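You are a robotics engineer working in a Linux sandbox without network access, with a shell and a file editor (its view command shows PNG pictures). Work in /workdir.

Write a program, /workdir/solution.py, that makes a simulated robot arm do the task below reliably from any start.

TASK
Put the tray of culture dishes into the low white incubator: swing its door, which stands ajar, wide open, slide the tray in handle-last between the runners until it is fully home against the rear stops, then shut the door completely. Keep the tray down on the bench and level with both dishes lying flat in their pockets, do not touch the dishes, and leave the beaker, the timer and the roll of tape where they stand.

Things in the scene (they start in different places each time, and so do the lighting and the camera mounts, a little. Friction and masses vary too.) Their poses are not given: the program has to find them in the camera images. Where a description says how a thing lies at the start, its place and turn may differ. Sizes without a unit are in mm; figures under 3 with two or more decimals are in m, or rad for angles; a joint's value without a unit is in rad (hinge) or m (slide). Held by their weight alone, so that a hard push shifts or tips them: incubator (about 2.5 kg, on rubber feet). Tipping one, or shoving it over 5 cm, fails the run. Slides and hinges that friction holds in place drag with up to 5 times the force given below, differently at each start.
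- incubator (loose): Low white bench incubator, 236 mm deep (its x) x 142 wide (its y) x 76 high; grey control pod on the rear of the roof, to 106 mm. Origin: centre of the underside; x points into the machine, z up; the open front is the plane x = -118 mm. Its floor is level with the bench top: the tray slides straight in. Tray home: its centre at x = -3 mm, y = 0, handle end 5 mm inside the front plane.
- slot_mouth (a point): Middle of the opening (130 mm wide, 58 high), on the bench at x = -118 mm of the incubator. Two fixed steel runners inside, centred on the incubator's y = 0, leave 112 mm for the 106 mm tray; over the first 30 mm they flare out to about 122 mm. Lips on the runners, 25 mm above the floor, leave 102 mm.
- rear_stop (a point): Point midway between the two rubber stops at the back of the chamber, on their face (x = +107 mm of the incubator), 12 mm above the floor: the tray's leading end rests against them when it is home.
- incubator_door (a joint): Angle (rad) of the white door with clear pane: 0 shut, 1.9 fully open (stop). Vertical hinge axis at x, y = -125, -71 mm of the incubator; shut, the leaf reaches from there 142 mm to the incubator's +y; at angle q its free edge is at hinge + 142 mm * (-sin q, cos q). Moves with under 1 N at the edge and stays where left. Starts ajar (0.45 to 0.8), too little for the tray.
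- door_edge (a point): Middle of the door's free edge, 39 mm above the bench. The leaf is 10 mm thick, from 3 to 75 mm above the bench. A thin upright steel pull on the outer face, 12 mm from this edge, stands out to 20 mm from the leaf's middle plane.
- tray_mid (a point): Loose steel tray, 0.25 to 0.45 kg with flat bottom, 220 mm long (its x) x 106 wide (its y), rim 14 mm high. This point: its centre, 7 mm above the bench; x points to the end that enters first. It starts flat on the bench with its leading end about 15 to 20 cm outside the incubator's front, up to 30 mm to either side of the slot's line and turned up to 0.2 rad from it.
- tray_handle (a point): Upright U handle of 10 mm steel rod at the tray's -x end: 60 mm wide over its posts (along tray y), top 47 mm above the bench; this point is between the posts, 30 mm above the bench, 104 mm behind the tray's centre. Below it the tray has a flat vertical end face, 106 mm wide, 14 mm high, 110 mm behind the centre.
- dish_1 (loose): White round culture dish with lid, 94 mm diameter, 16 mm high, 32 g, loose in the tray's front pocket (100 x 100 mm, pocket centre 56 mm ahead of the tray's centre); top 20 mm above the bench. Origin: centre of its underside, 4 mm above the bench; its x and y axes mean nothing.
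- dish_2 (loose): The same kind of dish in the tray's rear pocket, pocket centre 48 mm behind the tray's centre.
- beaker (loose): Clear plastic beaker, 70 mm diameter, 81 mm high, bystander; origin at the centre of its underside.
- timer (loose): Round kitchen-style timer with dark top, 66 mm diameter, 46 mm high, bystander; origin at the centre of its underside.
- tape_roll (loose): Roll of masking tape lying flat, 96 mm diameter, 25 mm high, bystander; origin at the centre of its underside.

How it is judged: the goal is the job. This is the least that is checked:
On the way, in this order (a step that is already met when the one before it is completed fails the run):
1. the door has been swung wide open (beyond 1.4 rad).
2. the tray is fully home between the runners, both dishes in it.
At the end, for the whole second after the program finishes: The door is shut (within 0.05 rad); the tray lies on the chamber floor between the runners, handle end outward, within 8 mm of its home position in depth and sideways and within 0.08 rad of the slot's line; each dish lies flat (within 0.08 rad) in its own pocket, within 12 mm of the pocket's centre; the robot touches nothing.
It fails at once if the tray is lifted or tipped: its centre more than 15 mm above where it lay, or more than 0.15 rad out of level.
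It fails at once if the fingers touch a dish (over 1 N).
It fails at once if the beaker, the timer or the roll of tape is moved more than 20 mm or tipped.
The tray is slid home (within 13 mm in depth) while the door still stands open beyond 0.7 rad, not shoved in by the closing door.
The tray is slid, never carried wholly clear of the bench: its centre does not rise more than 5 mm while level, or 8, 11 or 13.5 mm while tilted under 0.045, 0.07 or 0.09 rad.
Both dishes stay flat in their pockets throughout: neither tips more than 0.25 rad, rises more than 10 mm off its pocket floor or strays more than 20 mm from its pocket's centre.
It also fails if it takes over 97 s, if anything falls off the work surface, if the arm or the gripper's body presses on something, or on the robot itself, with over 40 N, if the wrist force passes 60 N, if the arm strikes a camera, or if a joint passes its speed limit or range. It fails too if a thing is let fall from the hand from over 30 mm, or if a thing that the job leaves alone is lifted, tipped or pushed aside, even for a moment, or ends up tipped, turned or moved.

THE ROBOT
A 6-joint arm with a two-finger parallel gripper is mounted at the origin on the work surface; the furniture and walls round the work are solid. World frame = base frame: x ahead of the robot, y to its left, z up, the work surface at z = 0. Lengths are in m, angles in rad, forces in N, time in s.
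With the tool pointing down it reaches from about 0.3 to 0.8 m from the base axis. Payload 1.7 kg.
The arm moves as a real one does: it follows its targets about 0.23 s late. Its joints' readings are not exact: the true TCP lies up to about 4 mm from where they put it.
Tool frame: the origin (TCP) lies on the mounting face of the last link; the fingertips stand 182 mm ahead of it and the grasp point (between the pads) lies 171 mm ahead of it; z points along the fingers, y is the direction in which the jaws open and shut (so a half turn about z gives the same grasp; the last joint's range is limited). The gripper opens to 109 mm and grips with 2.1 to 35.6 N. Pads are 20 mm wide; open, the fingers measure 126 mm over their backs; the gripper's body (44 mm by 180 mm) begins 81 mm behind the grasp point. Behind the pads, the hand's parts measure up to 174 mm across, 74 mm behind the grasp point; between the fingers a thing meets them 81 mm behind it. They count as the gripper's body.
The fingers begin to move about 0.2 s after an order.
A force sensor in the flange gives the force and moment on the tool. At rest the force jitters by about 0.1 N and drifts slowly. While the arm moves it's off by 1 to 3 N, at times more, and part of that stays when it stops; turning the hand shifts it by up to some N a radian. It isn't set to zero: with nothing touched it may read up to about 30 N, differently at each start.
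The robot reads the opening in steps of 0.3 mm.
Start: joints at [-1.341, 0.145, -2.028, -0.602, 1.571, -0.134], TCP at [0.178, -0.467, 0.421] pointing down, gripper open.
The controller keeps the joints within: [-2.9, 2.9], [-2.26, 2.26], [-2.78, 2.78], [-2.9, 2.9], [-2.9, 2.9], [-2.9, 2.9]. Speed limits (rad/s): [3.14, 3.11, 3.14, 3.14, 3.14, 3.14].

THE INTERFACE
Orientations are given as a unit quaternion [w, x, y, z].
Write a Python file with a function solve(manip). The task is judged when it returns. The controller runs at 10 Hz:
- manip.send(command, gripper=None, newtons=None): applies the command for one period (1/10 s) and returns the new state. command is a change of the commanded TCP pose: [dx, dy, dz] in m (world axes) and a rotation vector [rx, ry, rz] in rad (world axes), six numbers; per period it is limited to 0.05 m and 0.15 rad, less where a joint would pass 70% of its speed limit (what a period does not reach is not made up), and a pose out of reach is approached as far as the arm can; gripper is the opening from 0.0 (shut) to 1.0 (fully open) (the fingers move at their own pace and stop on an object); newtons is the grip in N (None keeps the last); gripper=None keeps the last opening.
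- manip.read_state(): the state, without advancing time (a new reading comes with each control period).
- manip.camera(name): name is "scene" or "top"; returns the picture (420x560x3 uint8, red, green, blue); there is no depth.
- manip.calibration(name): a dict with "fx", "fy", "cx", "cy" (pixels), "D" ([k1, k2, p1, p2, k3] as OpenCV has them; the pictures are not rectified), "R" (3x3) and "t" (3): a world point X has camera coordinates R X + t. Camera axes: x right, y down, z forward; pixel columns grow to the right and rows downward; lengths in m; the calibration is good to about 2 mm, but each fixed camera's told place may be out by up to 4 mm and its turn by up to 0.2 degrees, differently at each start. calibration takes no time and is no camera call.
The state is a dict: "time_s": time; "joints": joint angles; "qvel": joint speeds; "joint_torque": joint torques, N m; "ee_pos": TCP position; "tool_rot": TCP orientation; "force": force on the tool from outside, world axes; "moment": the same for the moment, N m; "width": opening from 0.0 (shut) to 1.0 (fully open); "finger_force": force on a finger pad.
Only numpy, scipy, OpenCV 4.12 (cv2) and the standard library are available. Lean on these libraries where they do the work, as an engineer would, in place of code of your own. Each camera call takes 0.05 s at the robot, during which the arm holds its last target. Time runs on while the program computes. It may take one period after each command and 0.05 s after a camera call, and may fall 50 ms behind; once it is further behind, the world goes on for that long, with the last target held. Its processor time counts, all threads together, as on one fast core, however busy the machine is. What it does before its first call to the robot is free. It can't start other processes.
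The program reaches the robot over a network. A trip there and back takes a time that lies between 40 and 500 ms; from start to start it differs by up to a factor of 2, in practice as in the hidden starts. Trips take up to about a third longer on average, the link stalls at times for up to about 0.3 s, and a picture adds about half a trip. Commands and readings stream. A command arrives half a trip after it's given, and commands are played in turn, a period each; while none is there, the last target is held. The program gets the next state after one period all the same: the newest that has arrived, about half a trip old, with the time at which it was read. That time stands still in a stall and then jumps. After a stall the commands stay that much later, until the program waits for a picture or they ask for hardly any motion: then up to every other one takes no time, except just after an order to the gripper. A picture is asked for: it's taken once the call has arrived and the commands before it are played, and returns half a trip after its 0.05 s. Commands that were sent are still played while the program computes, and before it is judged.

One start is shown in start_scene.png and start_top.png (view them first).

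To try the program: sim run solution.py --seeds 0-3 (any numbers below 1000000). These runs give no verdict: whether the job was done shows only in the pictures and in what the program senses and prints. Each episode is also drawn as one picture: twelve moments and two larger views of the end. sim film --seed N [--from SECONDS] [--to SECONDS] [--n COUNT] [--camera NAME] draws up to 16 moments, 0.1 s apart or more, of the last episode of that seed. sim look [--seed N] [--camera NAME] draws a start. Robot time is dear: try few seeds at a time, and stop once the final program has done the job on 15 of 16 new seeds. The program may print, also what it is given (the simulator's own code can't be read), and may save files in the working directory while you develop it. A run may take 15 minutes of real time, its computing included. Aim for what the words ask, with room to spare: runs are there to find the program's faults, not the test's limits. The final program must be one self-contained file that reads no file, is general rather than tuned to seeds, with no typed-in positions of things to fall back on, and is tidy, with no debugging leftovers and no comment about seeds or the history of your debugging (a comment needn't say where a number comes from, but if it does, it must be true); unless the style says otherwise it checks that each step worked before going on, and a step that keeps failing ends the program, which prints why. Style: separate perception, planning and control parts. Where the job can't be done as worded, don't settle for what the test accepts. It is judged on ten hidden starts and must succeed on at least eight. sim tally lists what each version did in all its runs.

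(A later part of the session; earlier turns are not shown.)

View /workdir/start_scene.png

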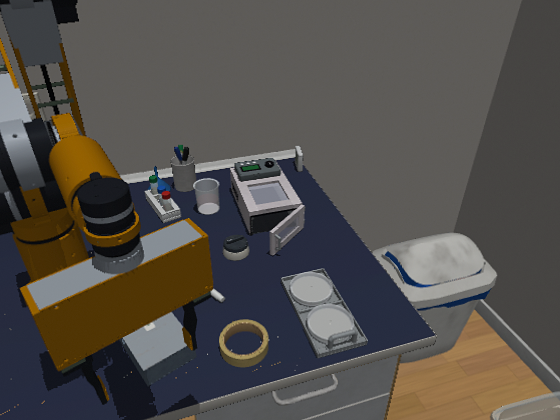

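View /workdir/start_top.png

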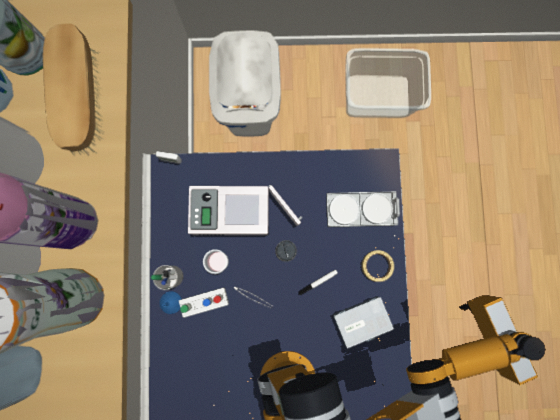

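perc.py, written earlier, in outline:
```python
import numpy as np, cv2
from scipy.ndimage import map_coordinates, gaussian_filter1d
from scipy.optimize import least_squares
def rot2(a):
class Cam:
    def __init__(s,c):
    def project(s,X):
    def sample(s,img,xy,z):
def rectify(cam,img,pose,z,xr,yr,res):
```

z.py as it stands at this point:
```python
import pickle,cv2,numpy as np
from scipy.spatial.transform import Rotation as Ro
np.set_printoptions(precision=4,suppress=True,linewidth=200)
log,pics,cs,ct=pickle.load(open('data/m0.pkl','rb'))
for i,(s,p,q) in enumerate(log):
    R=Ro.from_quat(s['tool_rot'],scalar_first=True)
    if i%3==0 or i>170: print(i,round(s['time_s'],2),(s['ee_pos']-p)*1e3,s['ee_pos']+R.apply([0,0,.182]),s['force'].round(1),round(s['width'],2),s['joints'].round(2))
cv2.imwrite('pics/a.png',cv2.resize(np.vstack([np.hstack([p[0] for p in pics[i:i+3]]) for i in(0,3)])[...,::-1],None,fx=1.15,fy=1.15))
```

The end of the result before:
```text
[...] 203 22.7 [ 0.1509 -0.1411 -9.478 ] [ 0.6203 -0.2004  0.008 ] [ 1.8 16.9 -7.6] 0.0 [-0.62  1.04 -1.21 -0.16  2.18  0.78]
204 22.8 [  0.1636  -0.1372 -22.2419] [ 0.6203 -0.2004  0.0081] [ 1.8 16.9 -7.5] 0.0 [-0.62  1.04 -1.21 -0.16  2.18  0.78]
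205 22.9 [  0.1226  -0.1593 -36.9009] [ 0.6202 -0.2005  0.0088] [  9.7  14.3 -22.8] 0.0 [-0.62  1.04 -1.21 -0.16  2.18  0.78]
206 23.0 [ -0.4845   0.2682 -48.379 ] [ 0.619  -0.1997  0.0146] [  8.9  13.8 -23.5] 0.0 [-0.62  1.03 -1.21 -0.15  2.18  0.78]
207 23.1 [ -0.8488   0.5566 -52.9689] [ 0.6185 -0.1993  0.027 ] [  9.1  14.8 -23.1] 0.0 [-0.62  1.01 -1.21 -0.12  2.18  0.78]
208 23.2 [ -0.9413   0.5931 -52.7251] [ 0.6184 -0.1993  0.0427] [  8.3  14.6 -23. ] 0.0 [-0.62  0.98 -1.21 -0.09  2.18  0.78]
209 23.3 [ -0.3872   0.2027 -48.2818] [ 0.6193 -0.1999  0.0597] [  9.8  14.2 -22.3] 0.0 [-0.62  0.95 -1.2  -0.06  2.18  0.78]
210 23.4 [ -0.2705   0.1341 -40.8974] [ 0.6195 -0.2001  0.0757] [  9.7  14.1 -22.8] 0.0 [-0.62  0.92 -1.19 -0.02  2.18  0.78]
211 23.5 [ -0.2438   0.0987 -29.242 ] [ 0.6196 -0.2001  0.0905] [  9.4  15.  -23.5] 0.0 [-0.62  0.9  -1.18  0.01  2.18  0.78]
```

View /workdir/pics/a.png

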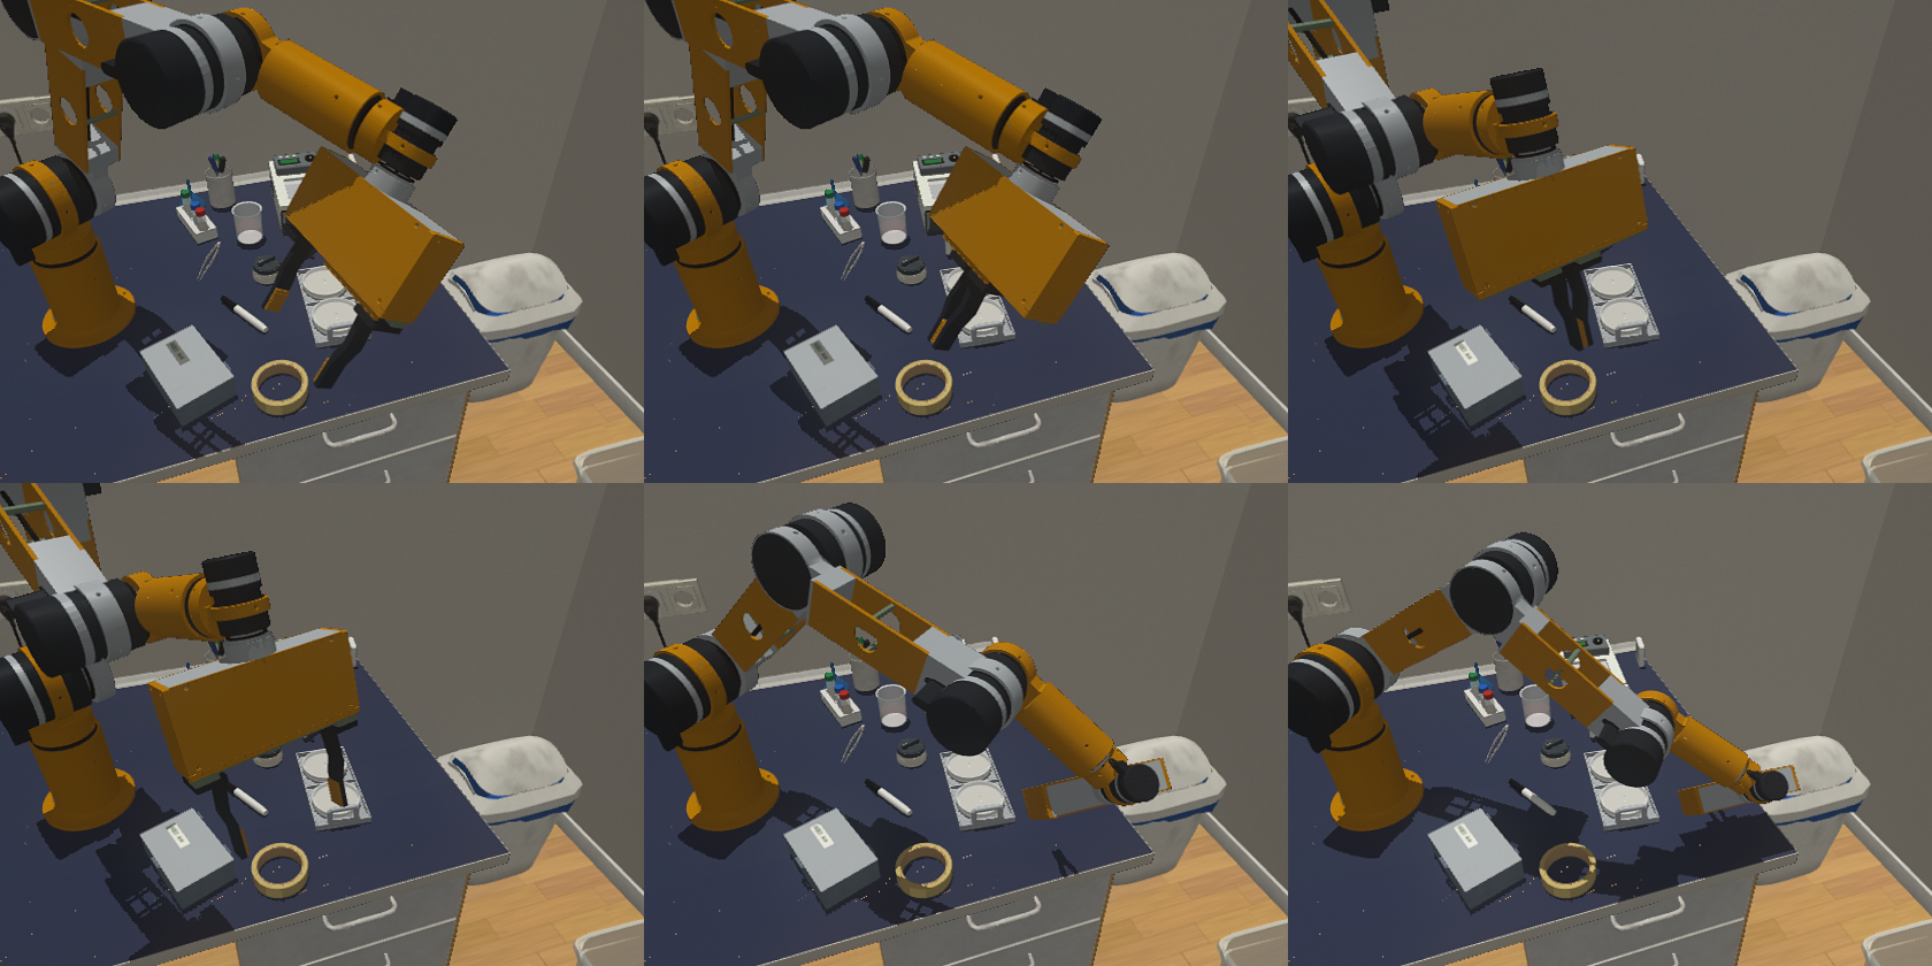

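```bash
cd /workdir; cat > z.py <<'E'
import pickle,cv2,numpy as np
from perc import *
from scipy.spatial.transform import Rotation as Ro
np.set_printoptions(precision=4,suppress=True,linewidth=200)
log,pics,cs,ct=pickle.load(open('data/m0.pkl','rb'))
cam=Cam(cs);t=[]
for k,(ax,off) in zip((0,0,1,2,3),((0,.055),(0,-.055),(0,0),(1,0),(1,0))):
    s=pics[k][2]; R=Ro.from_quat(s['tool_rot'],scalar_first=True).as_matrix()
    a,b=np.meshgrid(np.arange(-.075,.075,.0004),np.arange(.05,.2,.0004))
    L=np.zeros(a.shape+(3,));L[...,ax]=a;L[...,2]=b;L[...,1-ax]=off
    uv=cam.project(L@R.T+s['ee_pos']).astype(np.float32)
    im=cv2.remap(pics[k][0],uv,None,cv2.INTER_CUBIC); im=(255*(im/255)**.55).astype(np.uint8)
    im[::25,::5]=255; im[::5,12::25]=255
    t.append(im)
top=np.hstack([cv2.resize(pics[k][1][120:420,150:525],None,fx=2.5,fy=2.5)[:,:937] for k in(4,5)])
top=np.pad(top,((0,0),(0,np.hstack(t).shape[1]-top.shape[1]),(0,0)))
cv2.imwrite('pics/a.png',np.vstack([np.hstack(t),top])[...,::-1])
# kinematics
J=np.array([l[0]['joints'] for l in log]);P=np.array([l[0]['ee_pos'] for l in log]);Q=Ro.from_quat([l[0]['tool_rot'] for l in log],scalar_first=True).as_matrix()
a2=J[:,1];a3=a2-J[:,2];a4=a3+J[:,3]*-1
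for s4 in(1,-1):
  a4=a3+s4*J[:,3]
  def f(x):
    r=x[1]*np.sin(a2)+x[2]*np.sin(a3)+x[3]*np.sin(a4); z=x[0]+x[1]*np.cos(a2)+x[2]*np.cos(a3)+x[3]*np.cos(a4)
    c,s=np.cos(J[:,0]),np.sin(J[:,0])
    return (np.c_[r*c-x[4]*s,r*s+x[4]*c,z]+x[5]*Q[:,:,2]-P).ravel()
  o=least_squares(f,np.ones(6)*.2);print(s4,o.x,np.abs(o.fun).max())
E
python3 z.py
```

View /workdir/pics/a.png

```text
1 [0.2706 0.3608 0.2909 0.2037 0.0668 0.0421] 3.3306690738754696e-16
-1 [ 0.197   0.427   0.5965 -0.1679  0.0693  0.0284] 0.04187501695193152
```

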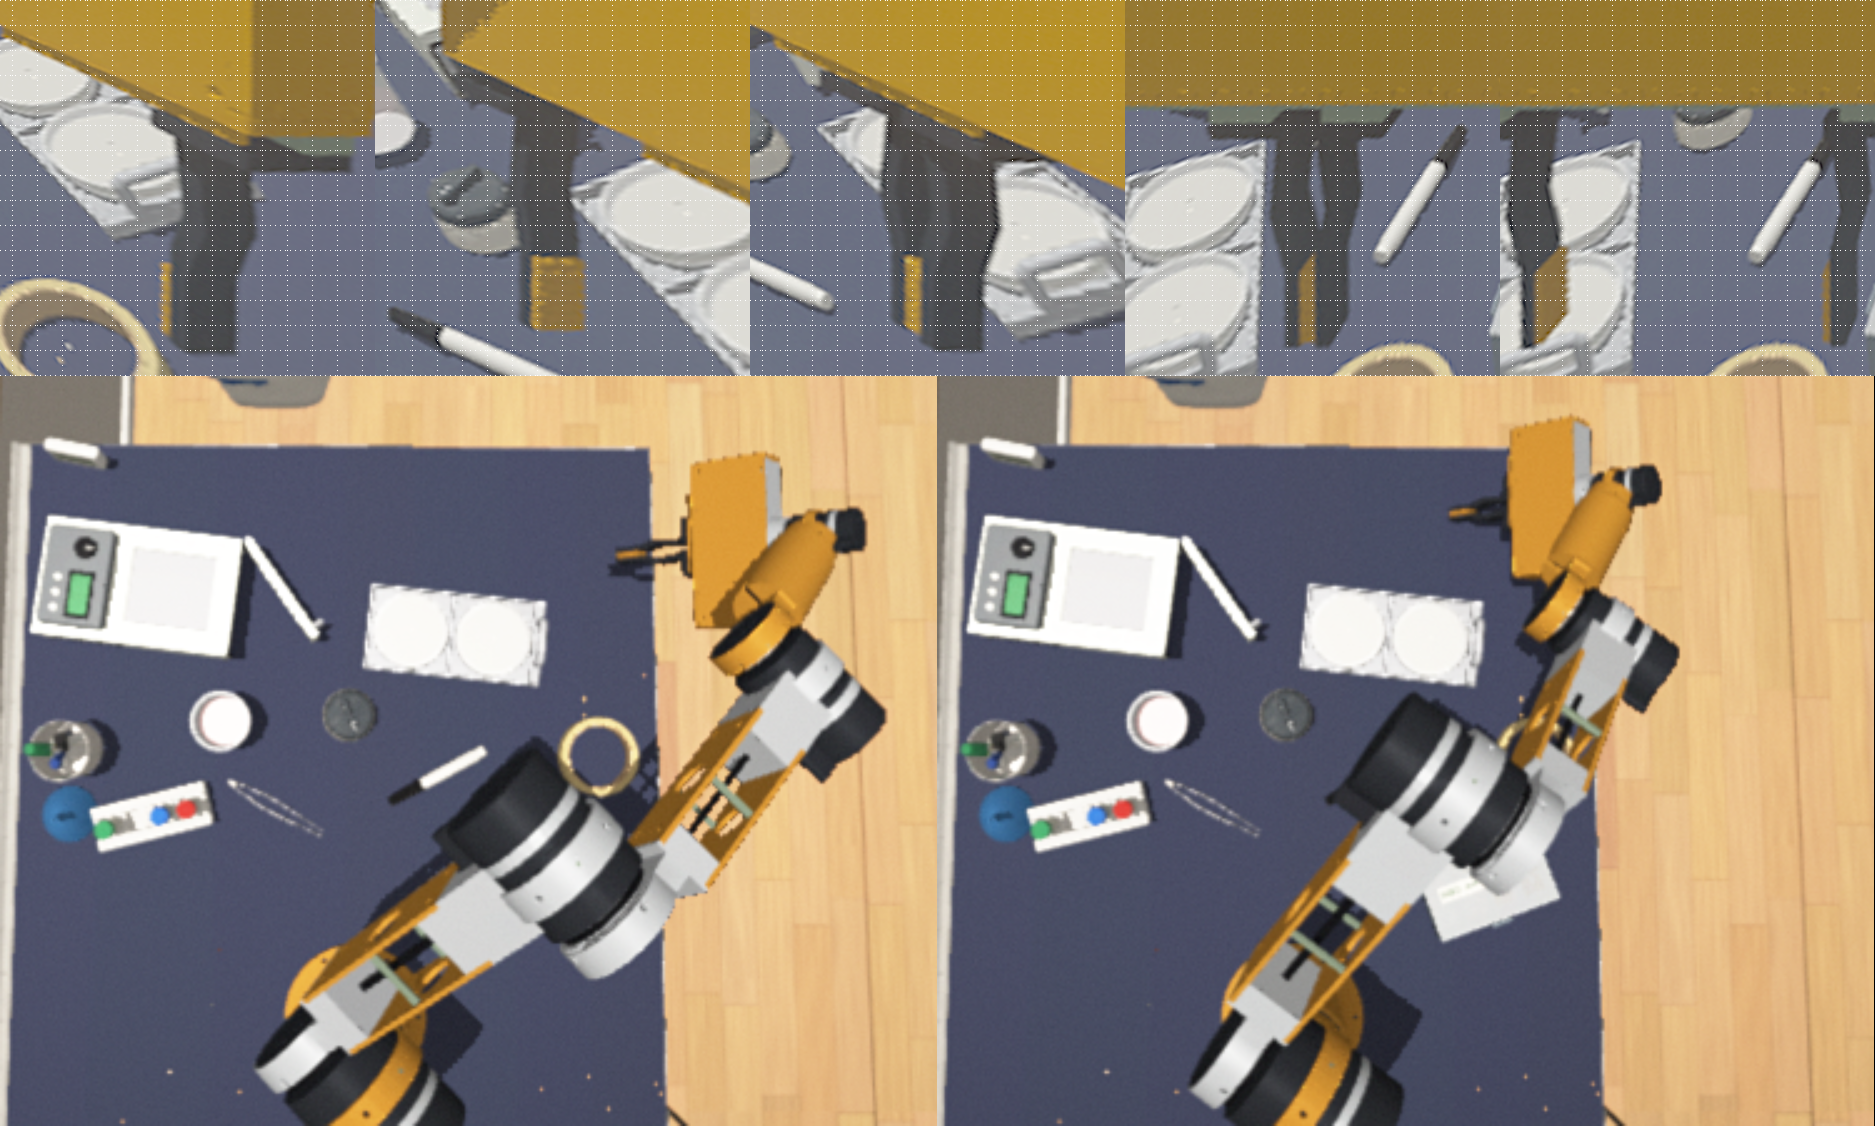

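```bash
cd /workdir; cat > part1.py <<'E'
"""Slide a tray of culture dishes into a bench incubator and shut its door.

Perception  fits outline models to the top camera's picture.
Planning    turns the fitted poses into fingertip poses and paths.
Control     streams those paths to the arm and watches the wrist force.
Task        runs the steps in order, checking and if need be repeating each.

Units are m, rad, N and s. Unless said otherwise, "depth" is the incubator's x
(into the machine) and "side" is its y (away from the hinge).
"""
from dataclasses import dataclass, replace

import cv2
import numpy as np
from scipy.ndimage import gaussian_filter1d, map_coordinates
from scipy.optimize import least_squares
from scipy.spatial.transform import Rotation

# Incubator, in its own frame.
BOX_HALF_DEPTH, BOX_HALF_WIDTH, BOX_HEIGHT = 0.118, 0.071, 0.076
DISPLAY_XY, DISPLAY_HEIGHT = (0.068, 0.020), 0.106
HINGE_XY = (-0.125, -0.071)
DOOR_HALF_THICKNESS, DOOR_HEIGHT = 0.005, 0.075
HOME_DEPTH = -0.003

# Tray, in its own frame.
TRAY_HALF_LENGTH, TRAY_HALF_WIDTH, TRAY_HEIGHT = 0.110, 0.053, 0.014
HANDLE_X, HANDLE_WIDTH = -0.104, 0.060

# Gripper, in the tool frame.
TIP_Z, FINGER_HALF_WIDTH, FULL_OPENING = 0.182, 0.010, 0.109
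BODY_HALF_X, BODY_HALF_Y, BODY_END_Z = 0.022, 0.090, 0.090

PERIOD = 0.1


class StepFailed(Exception):
    """A step did not do what it should."""


def rot2(angle):
    c, s = np.cos(angle), np.sin(angle)
    return np.array([[c, -s], [s, c]])


@dataclass(frozen=True)
class Frame:
    """A pose in the plane of the bench."""
    x: float
    y: float
    yaw: float

    def point(self, local):
        return np.asarray(local) @ rot2(self.yaw).T + (self.x, self.y)

    def axis(self, index):
        return np.append(rot2(self.yaw)[:, index], 0.0)

    def child(self, x, y, yaw=0.0):
        return Frame(*self.point((x, y)), self.yaw + yaw)

    def relative_to(self, parent):
        xy = (np.array([self.x, self.y]) - (parent.x, parent.y)) @ rot2(parent.yaw)
        return Frame(*xy, self.yaw - parent.yaw)


def door_frame(box, angle):
    """Frame on the hinge: y runs along the leaf, x out of its inner face."""
    return box.child(*HINGE_XY, angle)


# ================================================================ perception

class Camera:
    """Pinhole camera with lens distortion."""

    def __init__(self, cal):
        self.K = np.array([[cal["fx"], 0, cal["cx"]], [0, cal["fy"], cal["cy"]], [0, 0, 1.0]])
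        self.D = np.array(cal["D"], float)
        self.R = np.array(cal["R"], float)
        self.position = -self.R.T @ np.array(cal["t"], float)

    def project(self, points):
        local = (points.reshape(-1, 3) - self.position) @ self.R.T
        pixels, _ = cv2.projectPoints(local, np.zeros(3), np.zeros(3), self.K, self.D)
        return pixels.reshape(points.shape[:-1] + (2,))

    def on_plane(self, pixel, height):
        ray = cv2.undistortPoints(np.array([[pixel]], float), self.K, self.D).ravel()
        ray = self.R.T @ np.append(ray, 1.0)
        return (self.position + ray * (height - self.position[2]) / ray[2])[:2]

    def sample(self, channel, points):
        pixels = self.project(points)
        return map_coordinates(channel, [pixels[..., 1], pixels[..., 0]], order=1, mode="nearest")


@dataclass
class Outline:
    """Points on a thing's edges, with the level directions that lead off it."""
    points: np.ndarray
    normals: np.ndarray

    @staticmethod
    def of(*edges, spacing=0.004):
        """Each edge is (start xyz, end xyz, outward xy)."""
        points, normals = [], []
        for start, end, outward in edges:
            count = int(np.linalg.norm(np.subtract(end, start)) / spacing) + 1
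            points.append(np.linspace(start, end, count))
            normals.append(np.tile([*outward, 0.0], (count, 1)))
        return Outline(np.vstack(points), np.vstack(normals))

    def placed(self, frame):
        turn = np.eye(3)
        turn[:2, :2] = rot2(frame.yaw)
        return Outline(self.points @ turn.T + (frame.x, frame.y, 0), self.normals @ turn.T)


def rectangle_edges(half_x, half_y, z, corner=0.006):
    """The +x, -x, +y and -y edges of a rectangle, less its corners."""
    x, y = half_x - corner, half_y - corner
    return ([((s * half_x, -y, z), (s * half_x, y, z), (s, 0)) for s in (1, -1)]
            + [((-x, s * half_y, z), (x, s * half_y, z), (0, s)) for s in (1, -1)])


def tray_outline():
    """The rim, without the part of the rear end that the handle hides."""
    front, _, left, right = rectangle_edges(TRAY_HALF_LENGTH, TRAY_HALF_WIDTH, TRAY_HEIGHT)
    rear = [((-TRAY_HALF_LENGTH, s * 0.037, TRAY_HEIGHT), (-TRAY_HALF_LENGTH, s * 0.050, TRAY_HEIGHT),
             (-1, 0)) for s in (1, -1)]
    return Outline.of(front, left, right, *rear)


BOX_OUTLINE = Outline.of(*rectangle_edges(BOX_HALF_DEPTH, BOX_HALF_WIDTH, BOX_HEIGHT))
TRAY_OUTLINE = tray_outline()
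DOOR_OUTLINE = Outline.of(((-DOOR_HALF_THICKNESS, 0.030, DOOR_HEIGHT),
                           (-DOOR_HALF_THICKNESS, 0.118, DOOR_HEIGHT), (-1, 0)))


class View:
    """One picture from the top camera, and what can be measured in it."""

    MIN_STEP = 15.0         # grey levels across an edge
    MIN_SUPPORT = 0.55      # share of an outline that must be found

    def __init__(self, camera, picture):
        self.camera = camera
        self.rgb = picture.astype(np.float32)
        self.grey = self.rgb.mean(axis=2)

    def _contrast(self, outline, frames, reach):
        """For each frame, how much brighter it is just inside the outline than outside."""
        placed = [outline.placed(frame) for frame in frames]
        points = np.array([p.points for p in placed])
        step = reach * np.array([p.normals for p in placed])
        drop = self.camera.sample(self.grey, points - step) - self.camera.sample(self.grey, points + step)
        return drop

    def _edge_shifts(self, channel, outline, reach):
        """Distance along each normal to the steepest fall, and whether there is one."""
        pitch, half_edge = 0.0005, 6
        count = int(reach / pitch) + half_edge
        offsets = np.arange(-count, count + 1) * pitch
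        profiles = self.camera.sample(
            channel, outline.points[:, None] + offsets[:, None] * outline.normals[:, None])
        fall = -gaussian_filter1d(profiles, 3.0, axis=1, order=1, mode="nearest")
        peak = fall[:, half_edge:-half_edge].argmax(axis=1) + half_edge
        rows = np.arange(len(peak))
        step = profiles[rows, peak - half_edge] - profiles[rows, peak + half_edge]
        return offsets[peak], (step > self.MIN_STEP) & (np.abs(offsets[peak]) < reach - pitch)

    def _fit(self, name, channel, outline, frame, reaches=(0.009, 0.005, 0.004), turn=True):
        """Move the frame until the outline lies on the picture's edges."""
        nx, ny = outline.normals[:, 0], outline.normals[:, 1]
        columns = [nx, ny, ny * outline.points[:, 0] - nx * outline.points[:, 1]]
        design = np.column_stack(columns if turn else columns[:2])
        for reach in reaches:
            shifts, found = self._edge_shifts(channel, outline.placed(frame), reach)
            if found.mean() < self.MIN_SUPPORT:
                raise StepFailed(f"the {name} is not to be seen where it should be")
            A, b = design[found], shifts[found]
            fit = least_squares(lambda p: A @ p - b, np.linalg.lstsq(A, b, rcond=None)[0],
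                                jac=lambda p: A, loss="soft_l1", f_scale=0.001)
            frame = frame.child(*fit.x)
        if np.sum(np.abs(fit.fun) < 0.0025) < self.MIN_SUPPORT * len(shifts):
            raise StepFailed(f"the outline of the {name} does not fit the picture")
        return frame

    def _best(self, outline, frames, reach):
        return frames[int(np.clip(self._contrast(outline, frames, reach), -80, 80).mean(axis=1).argmax())]

    def find_box(self):
        """Try the roof's outline at every turn about each green patch that may be its display."""
        red, green, blue = np.moveaxis(self.rgb, 2, 0)
        mask = (green - np.maximum(red, blue) > 20).astype(np.uint8)
        _, _, stats, centres = cv2.connectedComponentsWithStats(mask)
        frames = [Frame(*self.camera.on_plane(centre, DISPLAY_HEIGHT), yaw).child(*-np.array(DISPLAY_XY))
                  for centre, area in zip(centres[1:], stats[1:, cv2.CC_STAT_AREA]) if 50 < area < 400
                  for yaw in np.arange(-np.pi, np.pi, 0.04)]
        if not frames:
            raise StepFailed("the incubator's display is not to be seen")
        return self.refine_box(self._best(BOX_OUTLINE, frames, 0.006))

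    def refine_box(self, guess):
        return self._fit("incubator", self.grey, BOX_OUTLINE, guess)

    def find_tray(self, box):
        """Search the bench in front of the incubator, by the middle of the tray's leading end."""
        sparse = Outline(TRAY_OUTLINE.points[::4], TRAY_OUTLINE.normals[::4])
        frames = [box.child(-BOX_HALF_DEPTH - gap, side, yaw).child(-TRAY_HALF_LENGTH, 0)
                  for gap in np.arange(0.120, 0.235, 0.008)
                  for side in np.arange(-0.064, 0.065, 0.008)
                  for yaw in np.arange(-0.30, 0.31, 0.05)]
        return self.refine_tray(self._best(sparse, frames, 0.007))

    def refine_tray(self, guess):
        return self._fit("tray", self.grey, TRAY_OUTLINE, guess)

    def door_angle(self, box):
        """Angle at which the outer top edge of the leaf stands out best."""
        angles = np.arange(-0.06, 2.0, 0.004)
        contrast = self._contrast(DOOR_OUTLINE, [door_frame(box, a) for a in angles], 0.0025)
        score = gaussian_filter1d(np.mean(contrast, axis=1), 2.0)
        if score.max() < 2 * self.MIN_STEP:
            raise StepFailed("the door is not to be seen")
        return float(angles[score.argmax()])

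    def hand_shift(self, hand):
        """How far the orange gripper body appears from where the arm's readings put it."""
        def corner(y, z):
            return Hand(np.array([0, 0, hand.tip[2]]), 0.0, hand.tilt).tool_point((-BODY_HALF_X, y, z))

        frame = Frame(hand.tip[0], hand.tip[1], hand.yaw)
        far = -np.sign((self.camera.position - hand.tip) @ frame.axis(1))
        end = BODY_HALF_Y - 0.008
        outline = Outline.of(
            (corner(-end, BODY_END_Z), corner(end, BODY_END_Z), (1, 0)),
            (corner(far * BODY_HALF_Y, BODY_END_Z - 0.060), corner(far * BODY_HALF_Y, BODY_END_Z - 0.010),
             (0, far)))
        orange = self.rgb[..., 0] - self.rgb[..., 2]
        seen = self._fit("gripper", orange, outline, frame, (0.016, 0.006, 0.004), turn=False)
        return np.array([seen.x - frame.x, seen.y - frame.y, 0.0])


# ================================================================== planning

@dataclass(frozen=True)
class Hand:
    """Pose of the hand: the point between the fingertips, a heading, and a lean.

    The jaws open across the heading; with a tilt the fingers point forward as well as down.
    """
    tip: np.ndarray
    yaw: float
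    tilt: float

    @staticmethod
    def at(frame, x, y, z, tilt=0.0):
        return Hand(np.append(frame.point((x, y)), z), frame.yaw, tilt)

    def rotation(self):
        return Rotation.from_euler("ZY", [self.yaw, np.pi - self.tilt])

    def tool_point(self, local):
        return self.tip + self.rotation().apply(np.subtract(local, (0, 0, TIP_Z)))

    def moved(self, shift):
        return replace(self, tip=self.tip + shift)

    def at_height(self, z):
        return replace(self, tip=np.append(self.tip[:2], z))

    def frame(self):
        return Frame(self.tip[0], self.tip[1], self.yaw)
E
cat > z.py <<'E'
import pickle,glob,time
exec(open('part1.py').read())
np.set_printoptions(precision=1,suppress=True,linewidth=200)
def res(v,o,f):
    s,ok=v._edge_shifts(v.grey,o.placed(f),.004)
    return np.array([1e3*np.mean(s[ok&(o.normals[:,:2]@n>.5)]) for n in((1,0),(-1,0),(0,1),(0,-1))]),ok.mean().round(2)
for f in sorted(glob.glob('data/p*.pkl')):
    d=pickle.load(open(f,'rb')); cam=Camera(d['cal_top']); t0=time.process_time()
    v=View(cam,d['top']); b=v.find_box(); t=v.find_tray(b); q=v.door_angle(b); r=t.child(.11,0).relative_to(b)
    print(f[6:10],'%.2f'%(time.process_time()-t0),'%.3f %.3f %.3f | %.3f %.3f %.3f q %.3f'%(b.x,b.y,b.yaw,r.x+.118,r.y,r.yaw,q),*res(v,BOX_OUTLINE,b),*res(v,TRAY_OUTLINE,t))
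print(Hand(np.zeros(3),np.pi/2,.5).rotation().as_matrix())
E
python3 z.py
```

```text
0068 0.45 0.536 0.230 1.532 | -0.175 0.019 0.079 q 0.808 [1.2 1.1 0.7 0.8] 1.0 [0.3 0.9 0.3 0.3] 0.88
0073 0.45 0.557 0.244 1.486 | -0.190 0.028 0.159 q 0.592 [1.5 1.4 1.1 1.2] 1.0 [0.2 0.3 0.5 0.6] 0.92
0112 0.53 0.562 0.263 1.500 | -0.167 -0.017 0.119 q 0.572 [1.4 1.3 0.8 0.9] 1.0 [0.  0.  0.3 0.5] 0.88
0195 0.53 0.540 0.284 1.479 | -0.190 0.007 -0.028 q 0.640 [1.9 0.1 1.3 1.4] 0.84 [0.  0.  0.4 0.5] 0.93
0244 0.48 0.513 0.163 1.457 | -0.165 -0.006 0.178 q 0.520 [1.1 1.2 1.1 1.1] 1.0 [0.2 0.6 0.9 1.2] 0.94
0288 0.63 0.536 0.211 1.650 | -0.181 0.021 0.019 q 0.576 [1.5 1.4 1.3 1.2] 1.0 [-0.1 -0.5  0.3  0.3] 0.88
0312 0.47 0.503 0.252 1.617 | -0.184 -0.020 -0.157 q 0.768 [1.6 1.6 1.  1.1] 1.0 [0.4 1.3 0.6 0.8] 0.93
0329 0.48 0.557 0.186 1.465 | -0.183 0.034 0.151 q 0.676 [0.9 0.9 0.8 0.9] 1.0 [-0.1  0.1  0.3  0.3] 0.91
0332 0.51 0.560 0.243 1.510 | -0.184 -0.025 -0.183 q 0.480 [1.1 1.  0.9 0.9] 1.0 [0.2 0.4 0.3 0.5] 0.9
0345 0.49 0.555 0.197 1.578 | -0.182 0.010 0.092 q 0.504 [1.3 1.7 1.4 1.4] 1.0 [0.2 0.4 0.4 0.7] 0.89
0372 0.47 0.503 0.222 1.612 | -0.166 0.001 -0.188 q 0.716 [1.1 1.1 1.2 1.2] 1.0 [0.2 0.3 0.6 1.1] 0.93
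0373 0.48 0.516 0.254 1.461 | -0.192 0.012 -0.016 q 0.668 [1.5 1.3 0.9 1.1] 1.0 [0.3 0.9 0.4 0.7] 0.93
0376 0.55 0.521 0.267 1.451 | -0.164 0.008 0.020 q 0.760 [1.8 1.8 1.4 1.4] 1.0 [0.2 0.6 0.4 0.6] 0.91
0413 0.49 0.514 0.255 1.469 | -0.170 -0.029 -0.090 q 0.680 [2.5 1.2 1.3 1.3] 0.96 [0.4 0.8 0.5 0.7] 0.93
0424 0.80 0.483 0.176 1.633 | -0.177 0.015 -0.006 q 0.700 [1.5 1.5 1.5 1.5] 1.0 [0.2 0.4 0.7 0.8] 0.94
0425 0.52 0.546 0.236 1.503 | -0.165 0.024 0.165 q 0.496 [1.6 1.5 1.2 1.2] 1.0 [0.2 0.6 0.7 0.7] 0.93
[[-0.  -1.   0. ]
 [-0.9  0.   0.5]
 [-0.5  0.  -0.9]]
```

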